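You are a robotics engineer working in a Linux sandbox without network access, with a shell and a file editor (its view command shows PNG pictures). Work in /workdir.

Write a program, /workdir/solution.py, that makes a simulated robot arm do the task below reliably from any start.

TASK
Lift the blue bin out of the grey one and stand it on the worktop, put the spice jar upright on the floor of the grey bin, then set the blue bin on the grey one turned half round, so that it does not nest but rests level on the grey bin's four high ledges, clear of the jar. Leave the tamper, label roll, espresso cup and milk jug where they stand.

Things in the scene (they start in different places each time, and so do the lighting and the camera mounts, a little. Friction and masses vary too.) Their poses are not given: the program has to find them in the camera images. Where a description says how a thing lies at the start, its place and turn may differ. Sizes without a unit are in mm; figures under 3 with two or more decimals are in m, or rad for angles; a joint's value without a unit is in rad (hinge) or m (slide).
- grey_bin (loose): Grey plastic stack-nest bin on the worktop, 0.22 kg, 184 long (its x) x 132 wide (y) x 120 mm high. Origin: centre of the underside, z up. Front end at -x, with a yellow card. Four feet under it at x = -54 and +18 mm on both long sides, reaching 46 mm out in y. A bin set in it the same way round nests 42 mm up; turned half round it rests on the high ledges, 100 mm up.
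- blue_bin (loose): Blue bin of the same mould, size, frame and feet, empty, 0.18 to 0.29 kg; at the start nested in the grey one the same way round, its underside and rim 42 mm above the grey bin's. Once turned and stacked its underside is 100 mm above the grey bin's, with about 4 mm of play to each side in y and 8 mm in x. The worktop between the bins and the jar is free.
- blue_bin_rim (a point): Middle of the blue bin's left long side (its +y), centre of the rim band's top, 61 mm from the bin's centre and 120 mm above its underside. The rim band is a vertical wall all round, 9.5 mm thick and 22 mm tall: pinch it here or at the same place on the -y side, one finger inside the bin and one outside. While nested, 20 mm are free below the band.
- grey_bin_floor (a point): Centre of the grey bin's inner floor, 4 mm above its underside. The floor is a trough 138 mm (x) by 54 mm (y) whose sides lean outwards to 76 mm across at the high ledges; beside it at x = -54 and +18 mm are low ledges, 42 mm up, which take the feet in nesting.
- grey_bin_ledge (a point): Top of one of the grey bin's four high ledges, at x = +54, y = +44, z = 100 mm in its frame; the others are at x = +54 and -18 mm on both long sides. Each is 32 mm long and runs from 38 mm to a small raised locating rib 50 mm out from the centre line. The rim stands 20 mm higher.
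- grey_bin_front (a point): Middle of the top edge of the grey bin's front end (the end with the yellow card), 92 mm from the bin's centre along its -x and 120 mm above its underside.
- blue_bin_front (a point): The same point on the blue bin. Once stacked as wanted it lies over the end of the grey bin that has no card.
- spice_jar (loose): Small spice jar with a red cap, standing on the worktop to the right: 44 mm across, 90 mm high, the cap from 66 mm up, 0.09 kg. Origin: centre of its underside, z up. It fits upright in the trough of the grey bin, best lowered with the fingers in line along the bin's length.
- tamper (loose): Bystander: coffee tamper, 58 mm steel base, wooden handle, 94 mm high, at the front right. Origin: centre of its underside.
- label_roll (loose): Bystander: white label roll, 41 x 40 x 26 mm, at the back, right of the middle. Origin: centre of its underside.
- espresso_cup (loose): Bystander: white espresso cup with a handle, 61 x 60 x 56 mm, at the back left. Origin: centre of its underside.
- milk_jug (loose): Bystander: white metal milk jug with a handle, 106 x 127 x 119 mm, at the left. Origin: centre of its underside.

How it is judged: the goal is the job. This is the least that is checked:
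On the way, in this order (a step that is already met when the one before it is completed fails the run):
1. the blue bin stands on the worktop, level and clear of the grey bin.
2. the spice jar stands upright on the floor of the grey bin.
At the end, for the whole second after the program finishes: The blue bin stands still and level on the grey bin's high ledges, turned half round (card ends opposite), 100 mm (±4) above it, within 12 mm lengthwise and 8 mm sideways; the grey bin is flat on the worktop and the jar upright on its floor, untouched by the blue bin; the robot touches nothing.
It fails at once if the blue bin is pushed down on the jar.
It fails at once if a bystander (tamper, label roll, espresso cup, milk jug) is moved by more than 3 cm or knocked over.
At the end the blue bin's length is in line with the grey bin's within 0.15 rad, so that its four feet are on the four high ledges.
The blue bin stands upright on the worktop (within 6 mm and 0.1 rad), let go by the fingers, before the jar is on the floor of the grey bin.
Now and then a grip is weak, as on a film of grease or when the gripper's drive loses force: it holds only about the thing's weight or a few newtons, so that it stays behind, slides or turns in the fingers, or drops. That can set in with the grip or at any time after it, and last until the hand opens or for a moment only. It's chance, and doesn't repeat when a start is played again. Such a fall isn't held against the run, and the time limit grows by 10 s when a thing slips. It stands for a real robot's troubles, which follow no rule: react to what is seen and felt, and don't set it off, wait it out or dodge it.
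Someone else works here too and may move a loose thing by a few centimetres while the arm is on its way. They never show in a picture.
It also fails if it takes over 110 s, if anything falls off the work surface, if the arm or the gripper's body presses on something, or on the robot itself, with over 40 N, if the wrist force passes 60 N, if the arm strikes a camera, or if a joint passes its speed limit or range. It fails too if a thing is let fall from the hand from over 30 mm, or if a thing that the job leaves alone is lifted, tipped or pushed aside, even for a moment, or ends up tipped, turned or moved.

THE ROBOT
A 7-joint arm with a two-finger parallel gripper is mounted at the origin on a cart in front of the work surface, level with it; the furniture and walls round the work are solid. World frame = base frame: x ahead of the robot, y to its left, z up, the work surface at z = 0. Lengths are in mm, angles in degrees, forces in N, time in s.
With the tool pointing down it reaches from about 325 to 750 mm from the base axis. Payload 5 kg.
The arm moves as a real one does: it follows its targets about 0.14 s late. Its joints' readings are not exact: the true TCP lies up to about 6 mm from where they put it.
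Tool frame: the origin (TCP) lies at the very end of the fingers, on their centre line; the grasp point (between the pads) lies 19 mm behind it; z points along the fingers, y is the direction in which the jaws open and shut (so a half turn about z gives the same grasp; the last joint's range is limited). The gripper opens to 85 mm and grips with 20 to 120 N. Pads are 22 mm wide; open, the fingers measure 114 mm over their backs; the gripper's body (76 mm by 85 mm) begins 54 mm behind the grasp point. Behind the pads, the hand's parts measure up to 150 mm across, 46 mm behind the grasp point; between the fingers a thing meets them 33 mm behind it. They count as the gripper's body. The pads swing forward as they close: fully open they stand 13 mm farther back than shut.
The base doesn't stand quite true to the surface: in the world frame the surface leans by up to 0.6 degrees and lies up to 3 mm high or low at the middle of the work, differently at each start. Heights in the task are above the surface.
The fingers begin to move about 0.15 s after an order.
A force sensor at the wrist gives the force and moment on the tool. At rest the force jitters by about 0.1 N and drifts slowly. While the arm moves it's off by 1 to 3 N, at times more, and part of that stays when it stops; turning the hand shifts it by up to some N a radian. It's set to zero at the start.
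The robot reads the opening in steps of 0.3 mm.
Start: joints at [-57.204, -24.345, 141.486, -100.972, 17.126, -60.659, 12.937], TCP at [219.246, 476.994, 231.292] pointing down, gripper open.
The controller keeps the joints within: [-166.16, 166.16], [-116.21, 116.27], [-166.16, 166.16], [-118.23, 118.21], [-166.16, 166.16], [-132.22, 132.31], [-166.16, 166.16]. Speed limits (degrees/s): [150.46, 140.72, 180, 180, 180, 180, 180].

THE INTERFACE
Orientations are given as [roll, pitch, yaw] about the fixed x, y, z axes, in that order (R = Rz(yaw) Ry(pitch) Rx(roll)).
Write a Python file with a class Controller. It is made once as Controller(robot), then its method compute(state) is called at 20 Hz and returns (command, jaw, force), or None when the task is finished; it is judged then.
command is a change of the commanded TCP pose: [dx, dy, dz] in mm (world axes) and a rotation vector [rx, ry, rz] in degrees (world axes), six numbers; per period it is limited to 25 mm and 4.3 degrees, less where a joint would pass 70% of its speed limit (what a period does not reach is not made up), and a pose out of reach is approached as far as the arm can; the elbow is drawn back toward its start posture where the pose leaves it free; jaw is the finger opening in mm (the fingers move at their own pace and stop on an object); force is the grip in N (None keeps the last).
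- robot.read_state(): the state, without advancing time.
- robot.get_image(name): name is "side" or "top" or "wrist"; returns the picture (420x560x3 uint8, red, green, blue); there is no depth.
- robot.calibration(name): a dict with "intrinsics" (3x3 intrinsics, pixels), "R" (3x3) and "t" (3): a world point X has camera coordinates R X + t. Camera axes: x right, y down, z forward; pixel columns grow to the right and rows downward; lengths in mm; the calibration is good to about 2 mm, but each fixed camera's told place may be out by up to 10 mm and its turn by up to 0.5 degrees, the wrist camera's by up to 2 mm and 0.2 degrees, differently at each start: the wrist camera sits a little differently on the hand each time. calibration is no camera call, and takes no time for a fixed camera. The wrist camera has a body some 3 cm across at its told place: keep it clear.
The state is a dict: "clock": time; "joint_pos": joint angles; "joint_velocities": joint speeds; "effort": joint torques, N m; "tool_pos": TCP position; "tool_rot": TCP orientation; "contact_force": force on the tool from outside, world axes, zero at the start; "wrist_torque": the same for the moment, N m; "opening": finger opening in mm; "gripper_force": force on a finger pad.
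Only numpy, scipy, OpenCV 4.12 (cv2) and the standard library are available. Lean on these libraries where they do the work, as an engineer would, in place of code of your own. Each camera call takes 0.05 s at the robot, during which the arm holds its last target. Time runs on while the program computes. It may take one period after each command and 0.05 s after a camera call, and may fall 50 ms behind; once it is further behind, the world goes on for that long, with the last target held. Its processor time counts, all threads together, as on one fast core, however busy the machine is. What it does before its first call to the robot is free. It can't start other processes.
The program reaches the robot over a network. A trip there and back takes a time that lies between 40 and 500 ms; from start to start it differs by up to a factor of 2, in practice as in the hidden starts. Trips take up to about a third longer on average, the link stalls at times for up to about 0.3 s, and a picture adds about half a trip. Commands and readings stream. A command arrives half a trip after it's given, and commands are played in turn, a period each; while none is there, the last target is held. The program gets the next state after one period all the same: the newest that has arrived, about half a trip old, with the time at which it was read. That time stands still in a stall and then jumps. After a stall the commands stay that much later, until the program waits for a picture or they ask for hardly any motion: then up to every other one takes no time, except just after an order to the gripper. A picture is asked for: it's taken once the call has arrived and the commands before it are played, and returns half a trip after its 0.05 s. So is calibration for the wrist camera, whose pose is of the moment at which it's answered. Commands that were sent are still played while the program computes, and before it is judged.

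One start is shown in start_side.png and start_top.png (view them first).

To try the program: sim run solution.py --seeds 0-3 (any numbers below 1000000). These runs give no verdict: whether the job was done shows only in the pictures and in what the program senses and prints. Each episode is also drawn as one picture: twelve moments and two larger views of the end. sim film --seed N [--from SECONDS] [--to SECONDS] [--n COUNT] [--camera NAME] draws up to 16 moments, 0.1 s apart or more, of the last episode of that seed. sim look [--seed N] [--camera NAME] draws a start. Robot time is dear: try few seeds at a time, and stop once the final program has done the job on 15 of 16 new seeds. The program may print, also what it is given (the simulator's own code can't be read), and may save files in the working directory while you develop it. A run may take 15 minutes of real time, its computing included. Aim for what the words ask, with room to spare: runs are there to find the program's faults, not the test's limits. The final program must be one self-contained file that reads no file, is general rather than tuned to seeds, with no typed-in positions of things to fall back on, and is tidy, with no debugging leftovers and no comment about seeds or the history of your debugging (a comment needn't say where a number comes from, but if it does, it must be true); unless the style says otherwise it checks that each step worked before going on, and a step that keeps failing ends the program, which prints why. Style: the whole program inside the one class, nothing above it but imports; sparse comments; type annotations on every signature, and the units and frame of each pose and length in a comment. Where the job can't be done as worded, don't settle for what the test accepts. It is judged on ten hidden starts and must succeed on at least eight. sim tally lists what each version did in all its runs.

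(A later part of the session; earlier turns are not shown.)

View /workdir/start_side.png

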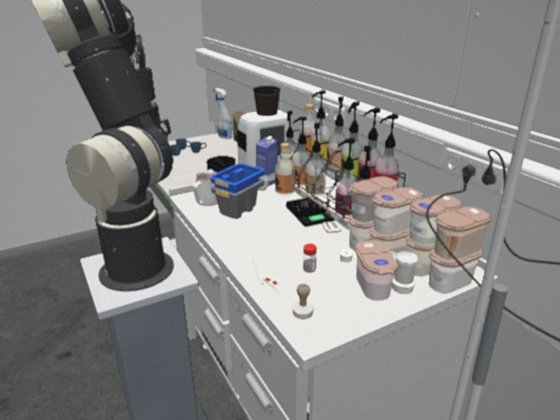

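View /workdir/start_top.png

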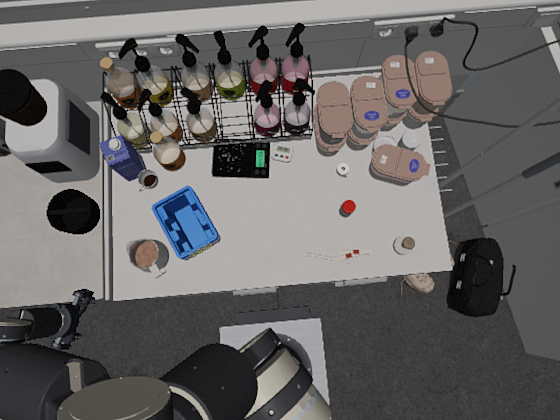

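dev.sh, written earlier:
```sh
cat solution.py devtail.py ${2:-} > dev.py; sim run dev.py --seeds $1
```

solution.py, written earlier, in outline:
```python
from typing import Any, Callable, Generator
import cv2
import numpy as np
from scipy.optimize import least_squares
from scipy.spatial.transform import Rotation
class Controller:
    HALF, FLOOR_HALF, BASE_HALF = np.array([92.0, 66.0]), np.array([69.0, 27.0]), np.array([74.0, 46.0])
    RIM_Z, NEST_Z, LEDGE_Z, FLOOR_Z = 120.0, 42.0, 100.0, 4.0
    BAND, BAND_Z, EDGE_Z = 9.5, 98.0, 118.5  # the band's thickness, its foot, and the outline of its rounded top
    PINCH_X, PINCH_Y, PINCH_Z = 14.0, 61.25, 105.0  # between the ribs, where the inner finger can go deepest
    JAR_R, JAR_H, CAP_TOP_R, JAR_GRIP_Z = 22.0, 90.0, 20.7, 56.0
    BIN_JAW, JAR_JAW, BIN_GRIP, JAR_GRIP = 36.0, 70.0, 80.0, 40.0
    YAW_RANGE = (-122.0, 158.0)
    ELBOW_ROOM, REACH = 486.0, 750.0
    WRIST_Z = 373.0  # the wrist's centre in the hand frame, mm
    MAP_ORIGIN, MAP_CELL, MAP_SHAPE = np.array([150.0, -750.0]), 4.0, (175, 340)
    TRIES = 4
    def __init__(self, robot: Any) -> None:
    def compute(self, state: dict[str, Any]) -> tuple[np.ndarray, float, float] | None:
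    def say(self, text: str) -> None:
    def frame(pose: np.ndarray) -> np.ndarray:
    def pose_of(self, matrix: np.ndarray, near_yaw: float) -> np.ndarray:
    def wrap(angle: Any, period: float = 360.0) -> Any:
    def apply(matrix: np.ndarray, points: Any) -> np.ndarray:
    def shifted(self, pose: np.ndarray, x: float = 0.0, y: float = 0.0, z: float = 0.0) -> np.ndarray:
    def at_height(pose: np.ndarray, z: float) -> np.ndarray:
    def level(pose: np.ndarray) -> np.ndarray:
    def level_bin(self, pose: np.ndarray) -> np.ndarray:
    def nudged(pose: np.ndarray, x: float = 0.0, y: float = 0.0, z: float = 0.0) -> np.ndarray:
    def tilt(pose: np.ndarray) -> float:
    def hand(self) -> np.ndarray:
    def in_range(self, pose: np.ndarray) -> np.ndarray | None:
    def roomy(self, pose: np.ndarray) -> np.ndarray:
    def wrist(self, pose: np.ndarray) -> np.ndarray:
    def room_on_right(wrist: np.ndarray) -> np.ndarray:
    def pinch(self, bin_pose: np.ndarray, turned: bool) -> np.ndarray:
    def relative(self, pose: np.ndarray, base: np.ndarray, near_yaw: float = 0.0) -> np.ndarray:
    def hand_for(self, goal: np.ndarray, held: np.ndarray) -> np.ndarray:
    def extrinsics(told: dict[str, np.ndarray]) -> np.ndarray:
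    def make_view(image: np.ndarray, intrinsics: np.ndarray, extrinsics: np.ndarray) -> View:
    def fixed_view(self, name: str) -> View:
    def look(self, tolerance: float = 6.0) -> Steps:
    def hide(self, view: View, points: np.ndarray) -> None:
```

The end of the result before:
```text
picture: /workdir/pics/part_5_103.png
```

```bash
cd /workdir && sim run solution.py --seeds 104-107
```

```bash
cd /workdir && sim run solution.py --seeds 108-111
```

```text
seed 104: ran (59.97 s, 0.2 s of it while the program computed)
  peaks (forces smoothed over 0.04 s; joint_speed as a share of its limit): {'wrist_N': 20.58, 'joint_speed': 0.47}
  printed:
     19.5 s  the blue bin stands on the worktop
     39.8 s  the jar stands in the grey bin
     58.6 s  the blue bin rests on the ledges
     58.6 s  seen in the grey bin's frame: x 0.5, y 0.7, z 100.4 mm, turned 180.3 degrees
seed 105: ran (68.17 s, 0.19 s of it while the program computed)
  peaks (forces smoothed over 0.04 s; joint_speed as a share of its limit): {'wrist_N': 19.7, 'joint_speed': 0.51}; upsets: ['spice_jar was moved 29 mm at 20.3 s']
  printed:
      9.0 s  the blue bin slid in the fingers
     27.9 s  the blue bin stands on the worktop
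     46.2 s  the jar stands in the grey bin
     66.7 s  the blue bin rests on the ledges
     66.7 s  seen in the grey bin's frame: x 0.7, y 0.8, z 99.9 mm, turned 180.3 degrees
seed 106: ran (57.59 s, 0.17 s of it while the program computed)
  peaks (forces smoothed over 0.04 s; joint_speed as a share of its limit): {'wrist_N': 14.66, 'joint_speed': 0.54}
  printed:
     19.8 s  the blue bin stands on the worktop
     38.0 s  the jar stands in the grey bin
     56.2 s  the blue bin rests on the ledges
     56.2 s  seen in the grey bin's frame: x -0.1, y -0.2, z 100.1 mm, turned 180.1 degrees
seed 107: ran (65.31 s, 0.22 s of it while the program computed)
  peaks (forces smoothed over 0.04 s; joint_speed as a share of its limit): {'wrist_N': 21.51, 'joint_speed': 0.55}
  printed:
     18.7 s  the blue bin stands on the worktop
     26.7 s  the jar slid in the fingers
     44.1 s  the jar stands in the grey bin
     63.9 s  the blue bin rests on the ledges
     63.9 s  seen in the grey bin's frame: x -0.1, y 0.5, z 100.6 mm, turned 179.9 degrees
seed 104 drawn, picture: /workdir/pics/film_33_104.png
seed 105 drawn, picture: /workdir/pics/film_33_105.png
seed 106 drawn, picture: /workdir/pics/film_33_106.png
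seed 107 drawn, picture: /workdir/pics/film_33_107.png
4 run
```

```text
seed 108: ran (54.18 s, 0.14 s of it while the program computed)
  peaks (forces smoothed over 0.04 s; joint_speed as a share of its limit): {'wrist_N': 23.06, 'joint_speed': 0.46}; upsets: ['spice_jar was moved 27 mm at 18.8 s']
  printed:
     17.8 s  the blue bin stands on the worktop
     35.7 s  the jar stands in the grey bin
     52.8 s  the blue bin rests on the ledges
     52.8 s  seen in the grey bin's frame: x -0.3, y 0.2, z 99.5 mm, turned 179.9 degrees
seed 109: stopped at 22.84 s: the arm or the gripper's body pressed on something with over 40 N (gripper body on can_rose_c9) (22.84 s, 0.18 s of it while the program computed)
  peaks (forces smoothed over 0.04 s; joint_speed as a share of its limit): {'wrist_N': 53.6, 'joint_speed': 0.28}
  printed:
     17.5 s  the blue bin stands on the worktop
seed 110: ran (60.6 s, 0.31 s of it while the program computed)
  peaks (forces smoothed over 0.04 s; joint_speed as a share of its limit): {'wrist_N': 16.5, 'joint_speed': 0.46}
  printed:
     19.6 s  the blue bin stands on the worktop
     40.4 s  the jar stands in the grey bin
     59.2 s  the blue bin rests on the ledges
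     59.2 s  seen in the grey bin's frame: x -0.5, y 0.9, z 100.1 mm, turned 180.0 degrees
seed 111: ran (60.5 s, 0.17 s of it while the program computed)
  peaks (forces smoothed over 0.04 s; joint_speed as a share of its limit): {'wrist_N': 16.21, 'joint_speed': 0.59}
  printed:
     19.1 s  the blue bin stands on the worktop
     38.4 s  the jar stands in the grey bin
     59.1 s  the blue bin rests on the ledges
     59.1 s  seen in the grey bin's frame: x 0.2, y 1.6, z 100.8 mm, turned 180.1 degrees
seed 108 drawn, picture: /workdir/pics/film_37_108.png
seed 109 drawn, picture: /workdir/pics/film_37_109.png
seed 110 drawn, picture: /workdir/pics/film_37_110.png
seed 111 drawn, picture: /workdir/pics/film_37_111.png
4 run
```

View /workdir/pics/film_37_109.png

```bash
cd /workdir && sim film --seed 109 --from 19 --to 22.84 --n 12 --camera wrist; sim film --seed 109 --from 20.5 --to 22.84 --n 4 --camera side; sim look --seed 109 --camera top; cat t6.py; ls
```

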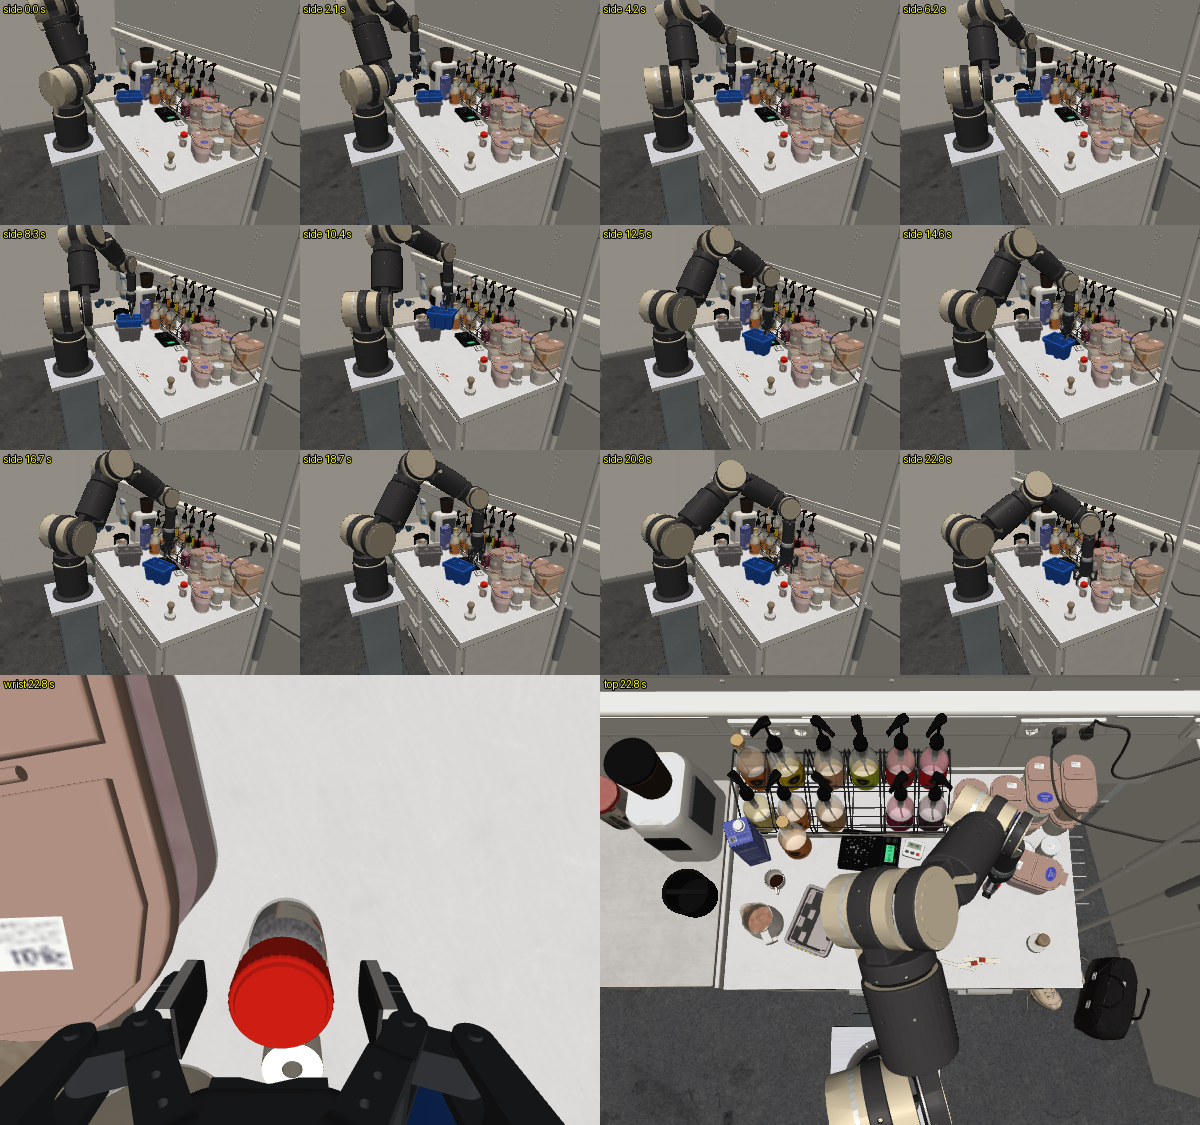

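```text
picture: /workdir/pics/part_6_109.png
picture: /workdir/pics/part_7_109.png
picture: /workdir/pics/look_69.png
import pickle,cv2,numpy as np,time
from solution import Controller
np.set_printoptions(precision=1,suppress=True,linewidth=170)
log,sh=pickle.load(open('d/probe.pkl','rb'))
def V(im,k):
    E=np.eye(4);E[:3,:3]=k['R'];E[:3,3]=k['t']
    return dict(image=im.astype('f4'),P=k['intrinsics']@E[:3],eye=np.linalg.inv(E)[:3,3],open=np.ones(im.shape[:2],'u1'))
c=Controller(None); out=[]
for i in range(26,66):
    v=V(cv2.imread(f'lk/{i}.png')[:,:,::-1],sh[0][2])
    c.blue=c.spot_blue(v,42);c.jar=c.find_jar(v,None,0); print(i,None if c.blue is None else c.blue[[0,1,3]],None if c.jar is None else c.jar[:2],end=' ')
    if c.blue is None or c.jar is None: print(); continue
    c.grey=c.at_height(c.blue,0); c.map_worktop(v); t=time.process_time(); p=c.parking_place(False); c.blue=p; c.target=c.in_range(c.pinch(p,False)); g=c.jar_grasp()
    print(p[[0,1,3]],g[[3,5]]); im=cv2.cvtColor((255-(c.clearance==0)*100-(c.bulky_clearance==0)*80).astype('u1'),cv2.COLOR_GRAY2BGR)
    for q in c.cells(c.footprint(p,c.HALF)): im[q[0],q[1]]=(255,0,0)
    for a in ([0,45,0],[0,-45,0],[85,0,0]): cv2.circle(im,c.cells(c.apply(c.frame(g),a)[:2])[::-1].tolist(),3,(0,0,255) if a[1] else (0,200,0),-1)
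    out.append(im[::-1,::-1])
while len(out)%5: out.append(out[0]*0)
cv2.imwrite('m.png',np.vstack([np.hstack(out[i:i+5]) for i in range(0,len(out),5)]))
a.py
a2.py
arm.py
d
dev.py
dev.sh
devtail.py
ed.py
fit.py
gf.py
i1.py
i2.py
i3.py
i4.py
inj.py
kin.py
ld.py
lg.py
lj.py
lk
m.png
m2.png
pics
probe.py
prof.py
show.py
sm.py
solution.py
start_side.png
start_top.png
t1.py
t2.py
t3.py
t4.py
t5.py
t6.py
```

```bash
cd /workdir && cp pics/look_69.png lk/109.png && cat > t7.py <<'E'
import pickle,cv2,numpy as np,sys
from solution import Controller
np.set_printoptions(precision=1,suppress=True,linewidth=170)
log,sh=pickle.load(open('d/probe.pkl','rb'))
def V(im,k):
    E=np.eye(4);E[:3,:3]=k['R'];E[:3,3]=k['t']
    return dict(image=im.astype('f4'),P=k['intrinsics']@E[:3],eye=np.linalg.inv(E)[:3,3],open=np.ones(im.shape[:2],'u1'))
c=Controller(None)
src=cv2.imread('lk/109.png'); print(src.shape)
v=V(src[:,:,::-1],sh[0][2]); print(v['eye'])
c.blue=c.spot_blue(v,42);c.jar=c.find_jar(v,None,0); c.grey=c.at_height(c.blue,0); c.map_worktop(v); p=c.parking_place(False); c.blue=p; c.target=c.in_range(c.pinch(p,False)); g=c.jar_grasp()
print(c.jar,p,g)
im=cv2.cvtColor((255-(c.clearance==0)*100-(c.bulky_clearance==0)*80).astype('u1'),cv2.COLOR_GRAY2BGR)
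for q in c.cells(c.footprint(p,c.HALF)): im[q[0],q[1]]=(255,0,0)
for a in ([0,62,0],[0,-62,0],[85,0,0]): cv2.circle(im,c.cells(c.apply(c.frame(g),a)[:2])[::-1].tolist(),2,(0,0,255) if a[1] else (0,200,0),-1)
im=cv2.resize(im[::-1,::-1],None,fx=3.3,fy=3.3,interpolation=cv2.INTER_NEAREST)
s=cv2.resize(src,None,fx=2,fy=2)
cv2.imwrite('m.png',np.vstack([im[:,:1120],s]))
E
python3 t7.py
```

View /workdir/m.png

View /workdir/pics/part_6_109.png

```text
(420, 560, 3)
[ 246.2  -40.1 1410.6]
[ 564.1 -317.6   -0.2    0.     0.     0. ] [520. -80.   0. -60.   0.   0.] [ 564.1 -317.6   55.8  -70.     0.    -2. ]
```

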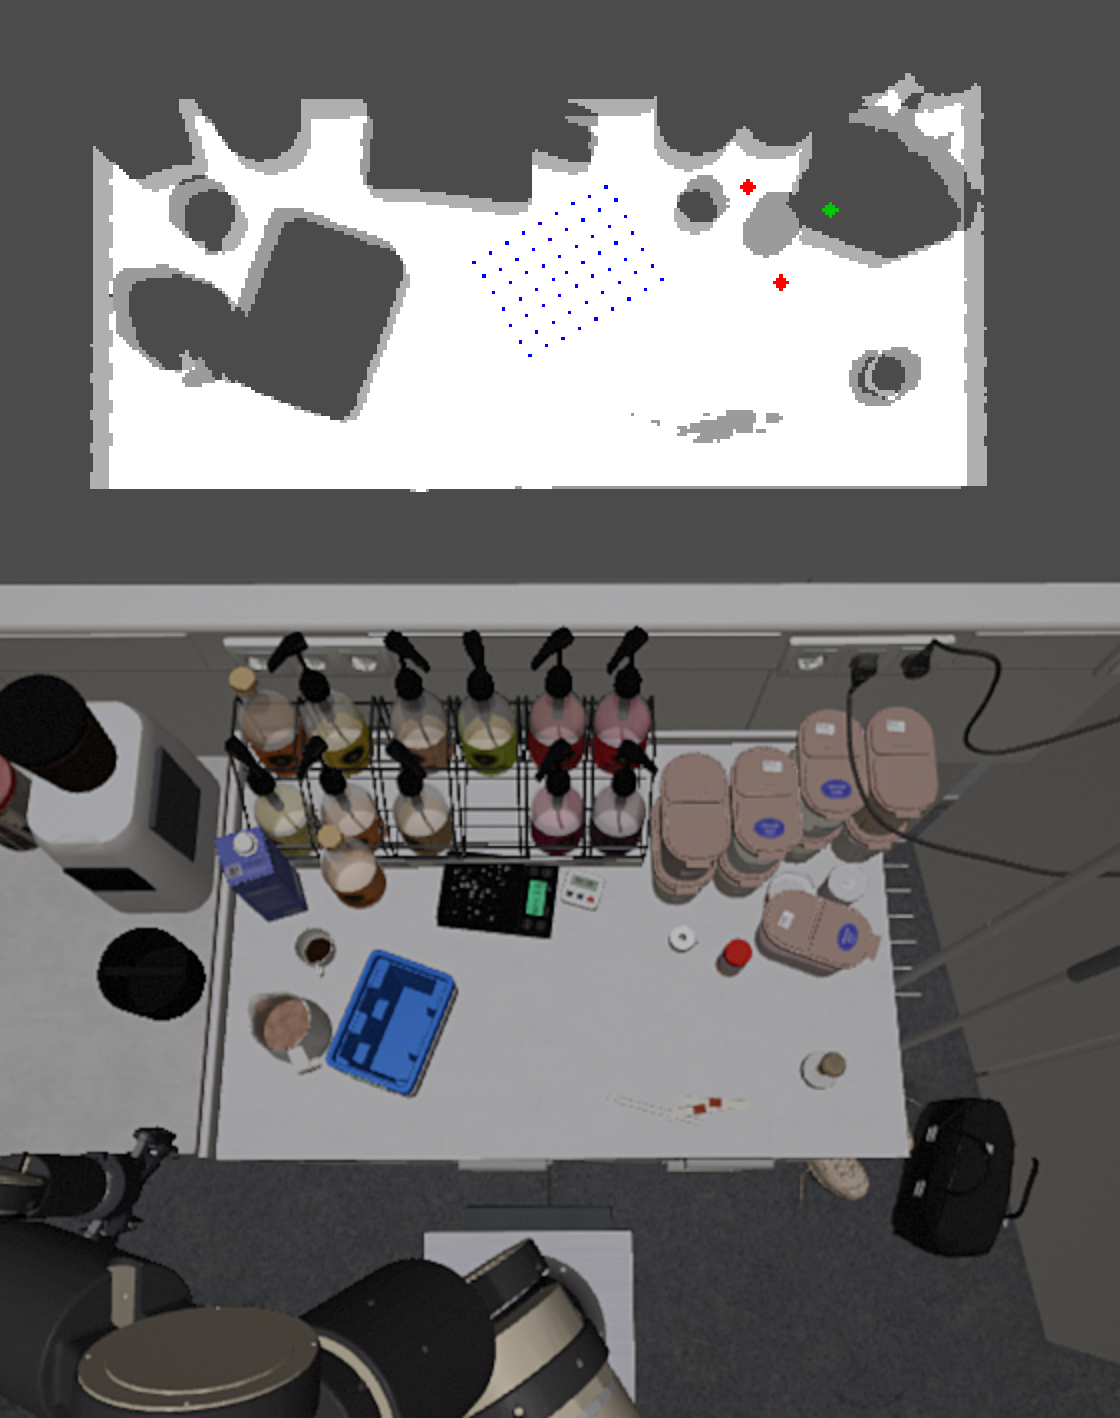

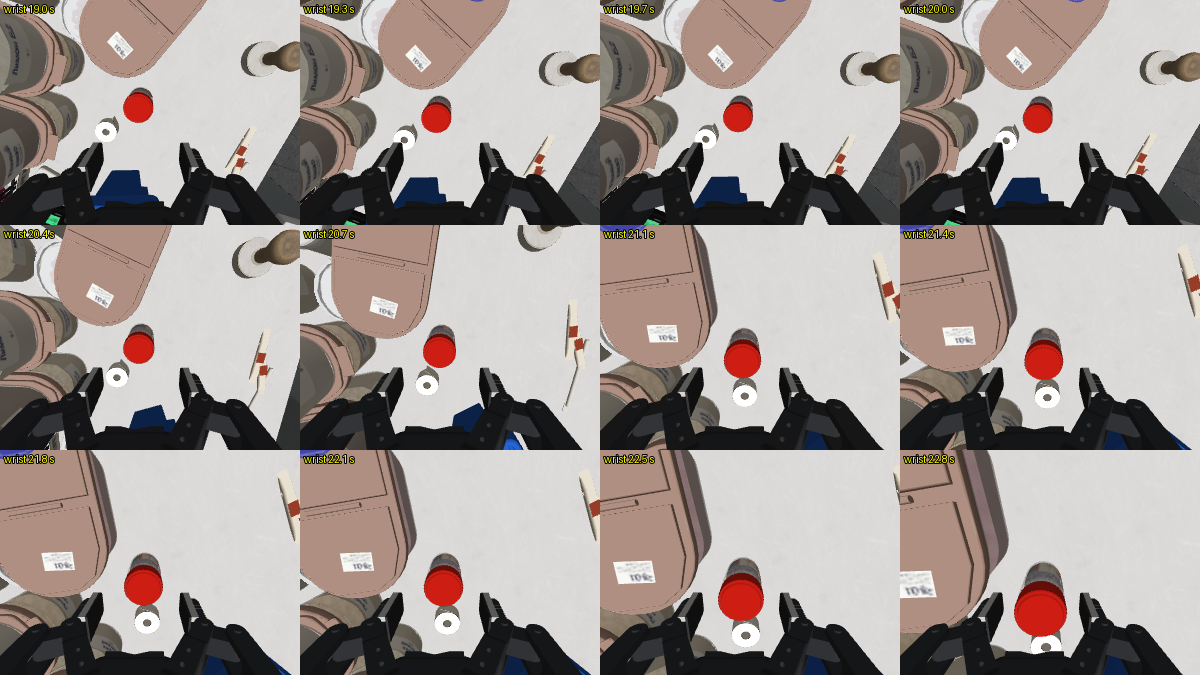

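```bash
cd /workdir && cp solution.py v12.py && ./dev.sh 109; cat show.py ld.py
```

```text
import sys,pickle,cv2,numpy as np,glob,os
from solution import Controller
c=Controller(None)
from ld import load
D=load(sys.argv[1] if len(sys.argv)>1 else '-'); out=[]
V=D['views']
if len(sys.argv)>2: V=[V[int(i)] for i in sys.argv[2].split(',')]
for i,v in enumerate(V):
    im=np.ascontiguousarray(v['image'][:,:,::-1])
    cv2.drawContours(im,cv2.findContours(1-v['open'],0,2)[0],-1,(0,120,0))
    for col,g,r in v['draw']:
        for u in c.project(v,c.apply(c.frame(g if r is None else r),c.bin_edges(c.apply(np.linalg.inv(c.frame(g if r is None else r)),v['eye']))[0])): cv2.circle(im,tuple(np.round(u).astype(int).tolist()),1,(0,0,255) if r is None else (0,255,255),-1)
    cv2.putText(im,f"{i} t={v['clock']:.1f}",(5,20),0,.7,(255,0,255),2); out.append(im)
n=4 if len(out)>6 else 3 if len(out)>4 else 2
while len(out)%n: out.append(out[0]*0)
cv2.imwrite('m.png',np.vstack([np.hstack(out[i:i+n]) for i in range(0,len(out),n)]))
import pickle,glob,os
def load(tag):
    f=open(f'd/{tag}.pkl' if tag!='-' else max(glob.glob('d/*.pkl'),key=os.path.getmtime),'rb'); D={'log':[],'views':[]}
    while True:
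        try: k,v=pickle.load(f)
        except Exception: return D
        D[k].append(v)
bash: ./dev.sh: Permission denied
```

```bash
cd /workdir && bash dev.sh 109; python3 - <<'E'
from ld import load
import numpy as np
np.set_printoptions(precision=1,suppress=True,linewidth=170)
D=load('-')
for i,v in enumerate(D['views']): print(i,round(v['clock'],1),v.get('hand'),v['eye'],[p[:4] for p in v['poses']])
for s,t,j in D['log'][-22:]: print(round(s['clock'],2),t,s['tool_pos'],s['contact_force'],s['wrist_torque'])
E
```

```text
seed 109: stopped at 22.52 s: the arm or the gripper's body pressed on something with over 40 N (gripper body on can_rose_c9) (22.52 s, 0.19 s of it while the program computed)
  peaks (forces smoothed over 0.04 s; joint_speed as a share of its limit): {'wrist_N': 45.37, 'joint_speed': 0.28}
  printed:
    tag 2005541_74
     17.3 s  the blue bin stands on the worktop
seed 109 drawn, picture: /workdir/pics/film_38_109.png
1 run
0 0.2 None [ 218.2  -31.3 1401.3] [array([0., 0., 0., 0.]), array([0., 0., 0., 0.]), array([0., 0., 0., 0.])]
1 3.1 [463.5 225.4 252.8 -20.1   0.2   0.1] [540.7 186.9 394.3] [array([449.2, 179.3,  42. , -20.3]), array([449.2, 179.3,   0. , -20.3]), array([ 570.9, -343.5,    0. ,    0. ])]
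2 4.6 [489.2 250.3 180.3 -20.5   0.1   0. ] [566.1 211.3 321.9] [array([454.5, 197.5,  40.7, -20.5]), array([454.7, 197.2,  -1.3, -20.5]), array([ 570.9, -343.5,    0. ,    0. ])]
3 8.2 [488.1 248.9 156.8 -20.6  -0.1  -0. ] [565.1 210.2 298.5] [array([453.5, 195.5,  40.1, -20.6]), array([454.7, 197.2,  -1.3, -20.5]), array([ 570.9, -343.5,    0. ,    0. ])]
4 12.3 [593.1 -91.4 142.7 -70.    0.2   0.1] [ 613.3 -175.3  284.2] [array([453.5, 195.5,  40.1, -20.6]), array([454.7, 197.2,  -1.3, -20.5]), array([ 570.9, -343.5,    0. ,    0. ])]
5 17.3 [572.6 -85.4 207.2 -70.2  -0.2  -0.1] [ 593.3 -168.7  349. ] [array([ 530. , -100. ,   -1.3,  -70. ]), array([454.7, 197.2,  -1.3, -20.5]), array([ 570.9, -343.5,    0. ,    0. ])]
6 19.4 [ 565.3 -323.   177.1  -69.9    0.1   -6. ] [ 580.4 -392.4  326.9] [array([ 532.1, -100.9,    2.2,  -70.1]), array([454.7, 197.2,  -1.3, -20.5]), array([ 570.9, -343.5,    0. ,    0. ])]
7 21.3 [ 576.2 -327.2  117.7 -120.     0.1   -3.9] [ 529.9 -388.   264.8] [array([ 532.1, -100.9,    2.2,  -70.1]), array([454.7, 197.2,  -1.3, -20.5]), array([ 575.2, -327.3,    2. ,    0. ])]
21.38 [ 575.2 -327.3  115.4 -120.     0.    -4. ] [ 576.3 -327.2  117.9] [ 2.2 -0.6  0. ] [ 0.  -0.   0.1]
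21.43 [ 575.2 -327.3  114.4 -120.     0.    -4. ] [ 576.2 -327.2  117.9] [ 2.2 -0.4  0.1] [ 0.  -0.   0.1]
21.47 [ 575.2 -327.2  112.7 -120.     0.    -4. ] [ 576.2 -327.2  117.8] [ 2.1 -0.3  0.1] [ 0.  -0.   0.1]
21.5 [ 575.2 -327.2  110.4 -120.     0.    -4. ] [ 576.1 -327.2  117.7] [ 2.2 -0.4 -0.3] [ 0.  -0.   0.1]
21.56 [ 575.2 -327.1  107.4 -120.     0.    -4. ] [ 576.  -327.2  117.4] [ 2.1 -0.6 -0.3] [ 0. -0.  0.]
21.6 [ 575.1 -327.   103.9 -120.     0.    -4. ] [ 575.9 -327.2  117.1] [ 2.3 -0.4 -0.3] [ 0.  -0.   0.1]
21.68 [ 575.1 -326.9  100.1 -120.     0.    -4. ] [ 575.7 -327.2  116.3] [ 2.2 -0.7 -0.2] [ 0.  -0.   0.1]
21.73 [ 575.1 -326.8   96.1 -120.     0.    -4. ] [ 575.6 -327.2  115.6] [ 2.2 -0.3 -0. ] [ 0. -0.  0.]
21.77 [ 575.1 -326.7   92.1 -120.     0.    -4. ] [ 575.7 -327.2  115. ] [ 2.  -0.3  0.4] [ 0.  -0.   0.1]
21.83 [ 575.  -326.6   88.2 -120.     0.    -4. ] [ 575.8 -327.1  113. ] [ 2.2 -0.8  0. ] [ 0.  -0.   0.1]
21.88 [ 575.  -326.5   84.2 -120.     0.    -4. ] [ 575.8 -327.   110.9] [ 2.6 -0.1  0.3] [ 0.  -0.   0.1]
21.93 [ 575.  -326.3   80.2 -120.     0.    -4. ] [ 575.7 -326.9  108.8] [ 2.5 -0.3  0.3] [ 0.  -0.   0.1]
21.98 [ 574.9 -326.2   76.2 -120.     0.    -4. ] [ 575.6 -326.9  105.8] [ 3.2 -1.1  0. ] [ 0.  -0.   0.1]
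22.03 [ 574.9 -326.1   72.4 -120.     0.    -4. ] [ 575.5 -326.8  101.7] [ 3.6 -0.4  0.2] [ 0.  -0.   0.1]
22.07 [ 574.9 -326.    68.9 -120.     0.    -4. ] [ 575.4 -326.7   98.4] [ 2.1 -0.3 -0.1] [ 0.  -0.1  0.1]
22.12 [ 574.9 -326.    65.9 -120.     0.    -4. ] [ 575.2 -326.7   94.9] [2.  0.1 0.5] [ 0.  -0.   0.1]
22.18 [ 574.8 -325.9   63.6 -120.     0.    -4. ] [ 574.9 -326.6   89.3] [2.6 0.2 0.3] [ 0.  -0.1  0.1]
22.23 [ 574.8 -325.9   62.  -120.     0.    -4. ] [ 574.7 -326.5   85.1] [ 2.4 -0.5 -0.1] [ 0.  -0.   0.1]
22.28 [ 574.8 -325.8   61.  -120.     0.    -4. ] [ 574.7 -326.4   81.1] [ 2.4 -0.9 -0.6] [ 0.  -0.   0.1]
22.32 [ 574.8 -325.8   60.5 -120.     0.    -4. ] [ 574.6 -326.3   77.8] [ 2.6 -1.2 -0. ] [ 0.  -0.1  0.1]
22.37 [ 574.8 -325.8   60.3 -120.     0.    -4. ] [ 574.6 -326.2   74.7] [ 2.6 -0.7 -0.5] [ 0.  -0.   0.1]
22.43 [ 574.8 -325.8   60.3 -120.     0.    -4. ] [ 574.6 -326.1   70.5] [ 2.8 -0.4 -1.1] [ 0.  -0.1  0.1]
```

```bash
cd /workdir && python3 - <<'E'
from ld import load
import cv2,numpy as np
D=load('2005541_74'); V=D['views']
ims=[cv2.resize(V[i]['image'][:,:,::-1],None,fx=1.5,fy=1.5) for i in (4,5,6,7)]
cv2.imwrite('m.png',np.vstack([np.hstack(ims[:2]),np.hstack(ims[2:])]))
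E
```

View /workdir/m.png

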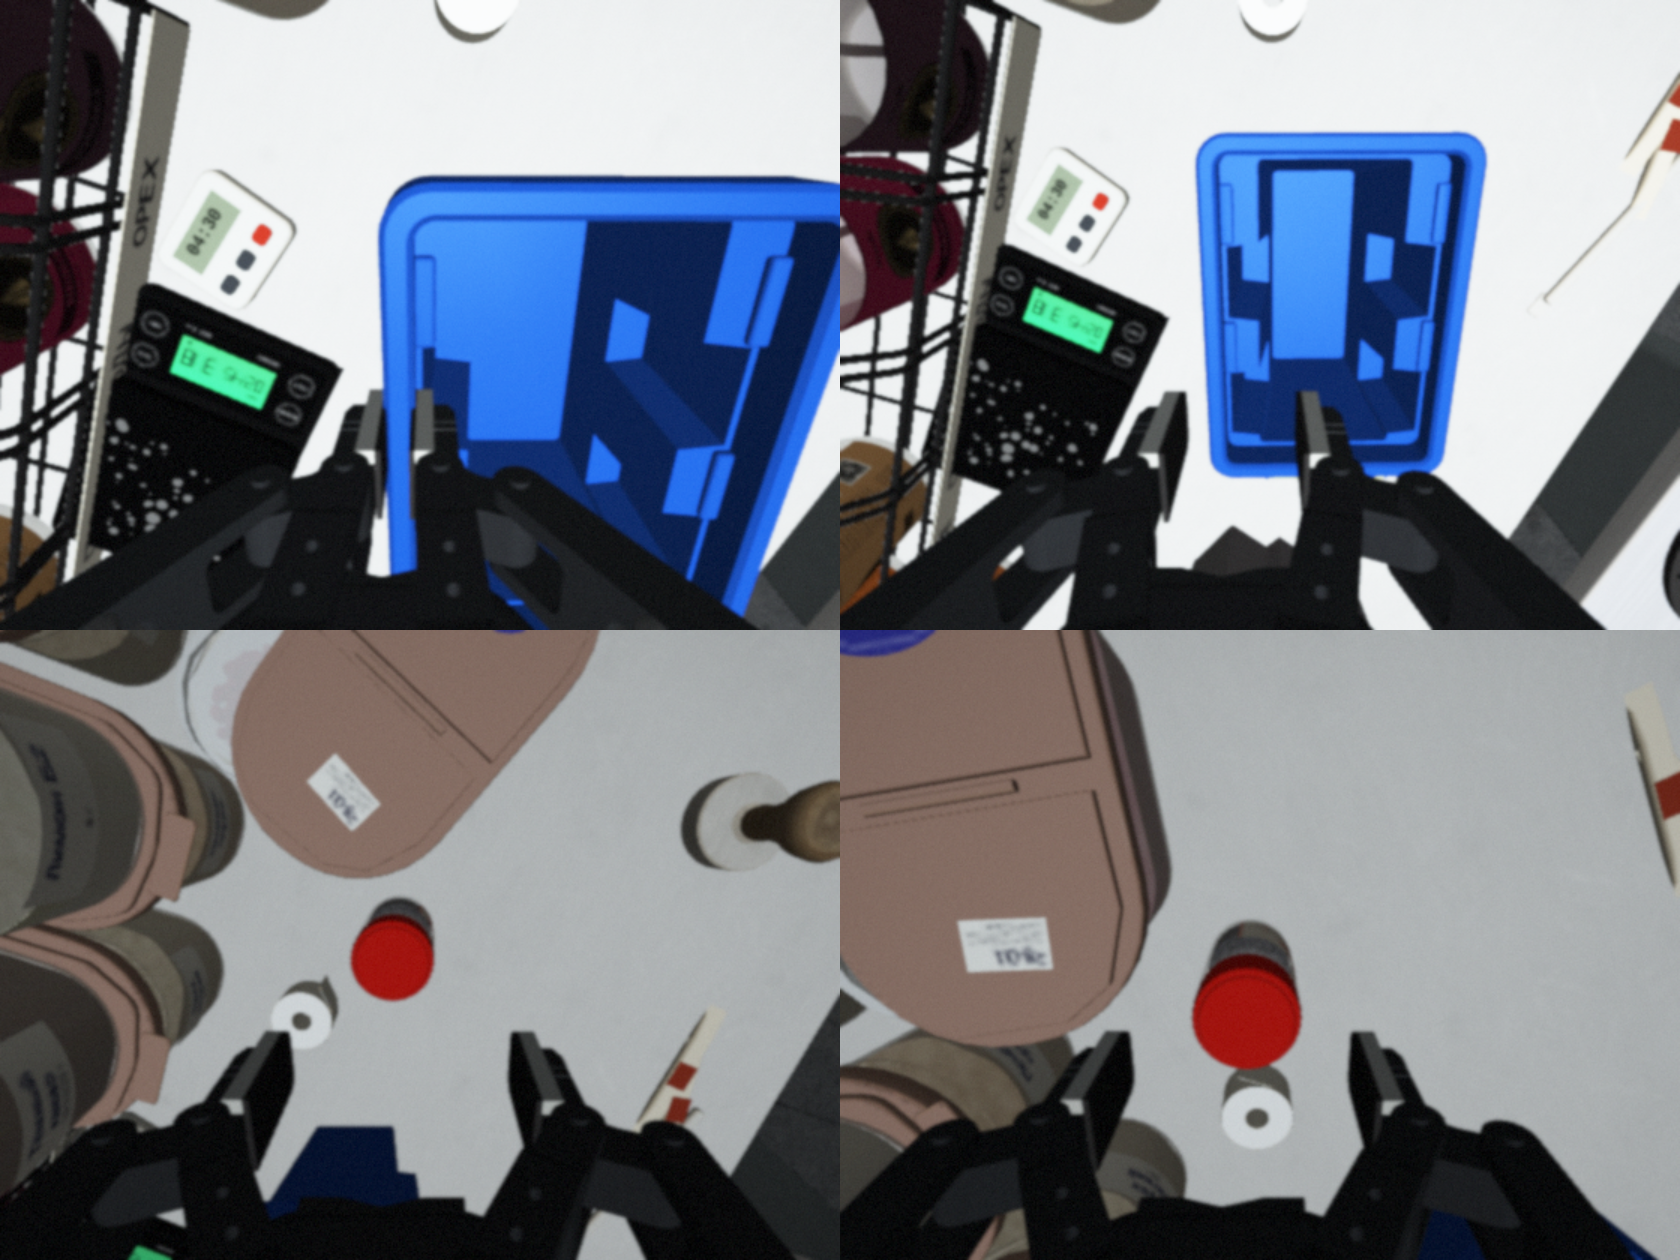

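```bash
cd /workdir && python3 - <<'E'
from ld import load
import cv2,numpy as np
from solution import Controller
np.set_printoptions(precision=1,suppress=True,linewidth=170)
c=Controller(None)
D=load('2005541_74'); V=D['views']
def tri(a,b):
    X=cv2.triangulatePoints(V[6]['P'],V[7]['P'],np.array(a,float)/1.5,np.array(b,float)/1.5)[:,0]; return X[:3]/X[3]
print(tri((343,162),(165,314)), tri((492,132),(250,128)))
ims=[]
for z in (0,120):
  row=[]
  for i in (0,6,7):
    v=V[i]; off=np.array([5,17,0]) if i==0 else np.zeros(3)
    im=c.rectify(v,v['image'],c.frame(np.r_[np.array([0,0,z])-off,0,0,0]),(440,-500),0.7,(450,450))[:,:,::-1].copy()
    def px(p): return (int((p[1]+500)/.7),int((p[0]-440)/.7))
    H=c.frame(np.array([574.8,-325.8,60,-120,0,-4]))
    pts=c.apply(H,[(-19,75,65),(19,75,65),(19,-75,65),(-19,-75,65)])
    cv2.polylines(im,[np.array([px(p) for p in pts])],True,(0,255,0))
    row.append(im[::-1,::-1])
  ims.append(np.hstack(row))
cv2.imwrite('m.png',np.vstack(ims))
E
```

View /workdir/m.png

```text
[ 617.7 -395.6  124.1] [ 565.2 -427.5  119.4]
```

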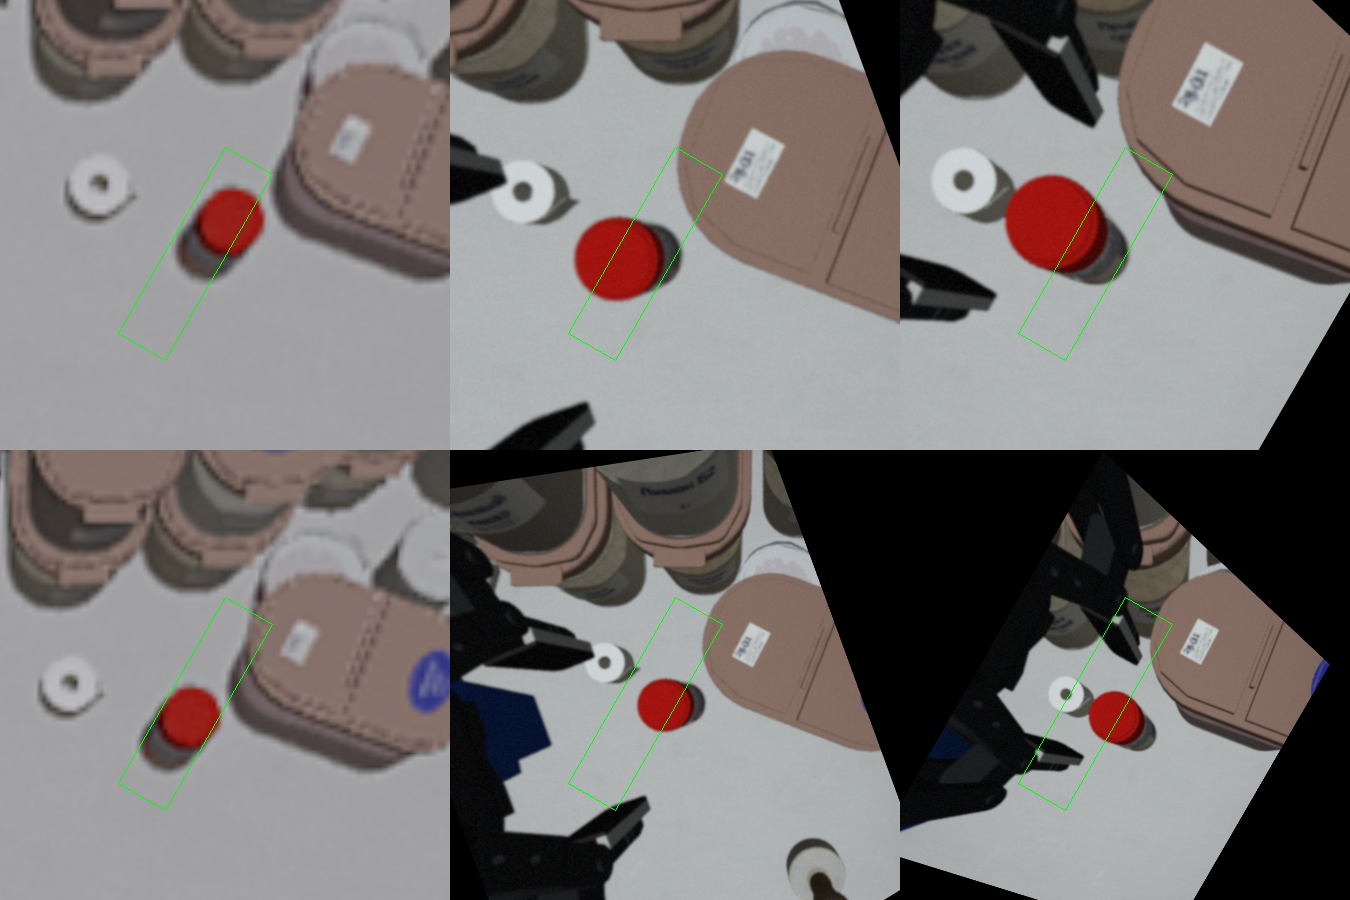

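```bash
cd /workdir && python3 t6.py | awk '{$1=$1};1' | head -45; python3 - <<'E'
import glob,os,numpy as np
from ld import load
np.set_printoptions(precision=1,suppress=True,linewidth=170)
for f in sorted(glob.glob('d/[12]*.pkl'),key=os.path.getmtime)[-19:]:
    V=load(os.path.basename(f)[:-4])['views']
    if len(V)<3: continue
    b0,j0=V[1]['poses'][0],V[1]['poses'][2]; b1=V[2]['poses'][0]
    js=[v['poses'][2] for v in V[1:] if np.abs(v['poses'][2]-j0).max()>0]
    print(f,'bin off',(b1-b0)[[0,1,3]],'jar',js[0][:2] if js else None,'off',(js[0]-j0)[:2] if js else None)
E
```

```bash
cd /workdir && cat ed.py; grep -n "bulky\|map_worktop\|self.nested\|self.clearance" solution.py
```

```text
26 [569.6 229.7 23.2] [ 399. -425.9] [530. -60. -60.] [60. 18.]
27 [526. 192.5 -12.4] [ 528.6 -171.6] [ 550. -10. -100.] [70. 0.]
28 [507.8 334.7 -9.4] [ 592.7 -220. ] [530. 100. 90.] [-120. 0.]
29 [490.6 273. -12.5] [ 380.2 -447.3] [520. -70. -60.] [60. 20.]
30 [531.1 117.3 4.4] [ 452.7 -203.7] [ 560. -100. 120.] [60. 0.]
31 [486.4 266.7 4.9] [ 479.3 -249.5] [530. -40. -60.] [-60. 0.]
32 [530.5 192. 6.9] [ 478.1 -353.1] [ 500. -150. -70.] [-60. -4.]
33 [524.5 209.1 -6.9] [ 475.3 -258.9] [520. -70. -70.] [70. 0.]
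34 [502.2 172.8 -6.4] [ 612.1 -295. ] [540. -70. -80.] [-70. 0.]
35 [549.7 317. 0.2] [ 535.4 -240.1] [530. 90. 90.] [-140. 0.]
36 [537.6 160.8 -24.1] [ 493.7 -300.3] [510. -80. -60.] [0. 0.]
37 [539. 265.5 22. ] [ 347.4 -416.3] [530. -80. -70.] [-130. -18.]
38 [528.7 95.9 -2.9] [ 335.7 -414.2] [ 490. -220. -90.] [60. 16.]
39 [517.8 220.1 -11.7] [ 620.8 -269.7] [530. -40. -60.] [-140. 0.]
40 [490.1 119.7 -44.2] [ 389.4 -246.5] [ 540. -140. 110.] [50. 0.]
41 [490.1 137.3 23.6] [ 493.8 -213.9] [540. -60. 130.] [50. 0.]
42 [526.5 90. -14.6] [ 389.2 -369.1] [ 500. -190. -80.] [50. 8.]
43 [523.3 130.9 31.3] [ 534.5 -233.7] [570. -60. 120.] [90. 0.]
44 [503.7 182.8 22.5] [ 540.3 -329.7] [530. -60. -60.] [-50. -2.]
45 [506.9 103.2 -3.1] [ 386.1 -408.6] [ 540. -130. -100.] [60. 14.]
46 [558.6 161.4 -3. ] [ 429.6 -384.2] [540. -70. -80.] [50. 10.]
47 [524.5 221.9 -2.3] [ 592.1 -247.6] [530. -40. -60.] [-120. 0.]
48 [515.5 119.1 -6.4] [ 462.4 -448.2] [ 530. -120. 60.] [-60. -20.]
49 [524.5 191.3 4.2] [ 493.9 -413.1] [520. -50. -60.] [-40. -20.]
50 [541.4 297.7 27.4] [ 442.3 -368.4] [530. -60. -60.] [40. 8.]
51 [550.7 129.3 -8.1] [ 464. -312.9] [ 530. -100. 70.] [60. 0.]
52 [493.3 219.4 -17.2] [ 426.6 -339.4] [530. -50. -60.] [40. 2.]
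53 [523.2 212.5 21.3] [ 475.3 -310.9] [520. -70. -60.] [0. 0.]
54 [483.2 222.9 -1.1] [ 543.6 -305.5] [530. -50. -60.] [-60. 0.]
55 [462.3 242.2 -10. ] [ 532.1 -276. ] [530. -30. -60.] [-60. 0.]
56 [514.9 161.7 21.1] [ 507.3 -330.9] [540. -70. -70.] [-60. -2.]
57 [466.8 253.2 3.1] [ 363.4 -419. ] [510. -80. -60.] [60. 16.]
58 [560.6 341.8 6.9] [ 583.6 -152.1] [540. 110. -90.] [140. 0.]
59 [494.6 183.2 -5.2] [ 446.6 -204. ] [520. -50. -50.] [-0. 0.]
60 [509.4 205.3 52.7] [ 488.9 -340.9] [540. -60. -70.] [-70. -2.]
61 [500.5 229.6 11.8] [ 439.5 -247.5] [540. 0. -90.] [-90. 0.]
62 [470.8 255.6 -4.1] [ 431.9 -236.6] [520. -50. -60.] [-60. 0.]
63 [508.7 180.8 -5.9] [ 564.5 -172.8] [550. -20. -80.] [90. 0.]
64 [542.6 209.2 3.9] [ 432.7 -358.2] [ 520. -110. -70.] [-70. -4.]
65 [469.6 260. -10.9] [ 482.4 -455.2] [530. -40. -60.] [-70. -20.]
d/1798555_5.pkl bin off [-3.4  4.5  1.1] jar [ 542.8 -215.7] off [1.2 2.1]
d/1842972_74.pkl bin off [ 8.3 -2.6  0.7] jar [ 478.3 -384.8] off [ 20.2 -13.4]
d/1842920_39.pkl bin off [-4.3  6.8  0.8] jar [ 543.9 -216.2] off [2.  1.7]
d/1842955_34.pkl bin off [-6.6  4.   0.2] jar [ 551.4 -294.5] off [ 16.1 -10.1]
d/1867874_54.pkl bin off [ 0.5  0.2 -0.4] jar [ 397.7 -429.7] off [35.1  3.6]
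d/1867924_7.pkl bin off [ 4.8 15.5  0.2] jar [ 506.5 -303.4] off [-6.  28.2]
d/1867914_90.pkl bin off [11.   0.7  0.9] jar [ 606. -230.] off [17.6 -2.6]
d/1867877_49.pkl bin off [ 8.4 -2.5  0.7] jar [ 474.8 -385.6] off [ 16.6 -14.2]
d/1890744_24.pkl bin off [6.4 8.5 0.2] jar [ 521.5 -275.6] off [ 7.3 -0.5]
d/1890720_26.pkl bin off [6.1 7.6 0.5] jar [ 422.7 -346.6] off [10.9 -5.8]
d/1890740_88.pkl bin off [ 8.8  7.  -0.2] jar [ 556.9 -270.9] off [7.9 2.5]
d/1890713_34.pkl bin off [11.1  0.6  0.9] jar [ 606.  -229.9] off [17.6 -2.6]
d/1897231_16.pkl bin off [ 2.5 12.7  0.5] jar [ 435.9 -257.8] off [16.4 19.9]
d/1897243_44.pkl bin off [-5.8  2.3  0.5] jar [ 357.5 -421. ] off [-19.9 -14.4]
d/1914173_91.pkl bin off [3.3 6.1 0.7] jar [ 520.5 -320.6] off [ 9.5 -3.7]
d/1921913_8.pkl bin off [13.3  8.9  0.1] jar None off None
d/1925239_85.pkl bin off [-9.1 -1.6  0.2] jar [ 518.8 -390.7] off [-22.3 -34.6]
d/1939600_50.pkl bin off [5.9 3.  0.5] jar [ 591.8 -262.1] off [ 8.7 -4.4]
d/2005541_74.pkl bin off [ 5.3 18.2 -0.2] jar [ 575.2 -327.3] off [ 4.3 16.2]
```

```text
import re
def sub(a,b,new,f='solution.py'):
    s=open(f).read(); i=s.index(a); j=s.index(b,i) if b else len(s); open(f,'w').write(s[:i]+new+s[j:])
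def rep(a,b,f='solution.py'):
    s=open(f).read(); assert s.count(a)==1,(a,s.count(a)); open(f,'w').write(s.replace(a,b))
47:        self.nested, self.jar_in = True, False
51:        # Maps of the distance (mm) to anything on the worktop, and to anything bulky but the jar.
52:        self.clearance, self.bulky_clearance = np.zeros(self.MAP_SHAPE), np.zeros(self.MAP_SHAPE)
447:    def map_worktop(self, view: View) -> None:
464:        self.clearance = cv2.distanceTransform(on_map(free, 0.0), cv2.DIST_L2, 5) * self.MAP_CELL
466:        bulky = cv2.morphologyEx(1 - on_map(free, 60.0), cv2.MORPH_OPEN,
468:        cv2.circle(bulky, self.cells(self.jar[:2])[::-1].tolist(), round(2 * self.JAR_R / self.MAP_CELL), 0, -1)
469:        self.bulky_clearance = cv2.distanceTransform(1 - bulky, cv2.DIST_L2, 5) * self.MAP_CELL
509:        places = places[self.read_map(self.clearance, places) > self.HALF[1]]
515:            gaps = [self.read_map(self.clearance, base) + 10, self.gap_to(self.grey, rim)]
553:            gaps = self.read_map(self.bulky_clearance, centres)
747:        if self.nested:
827:        self.nested = False
833:        self.nested = False
1087:                self.map_worktop(view)
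```

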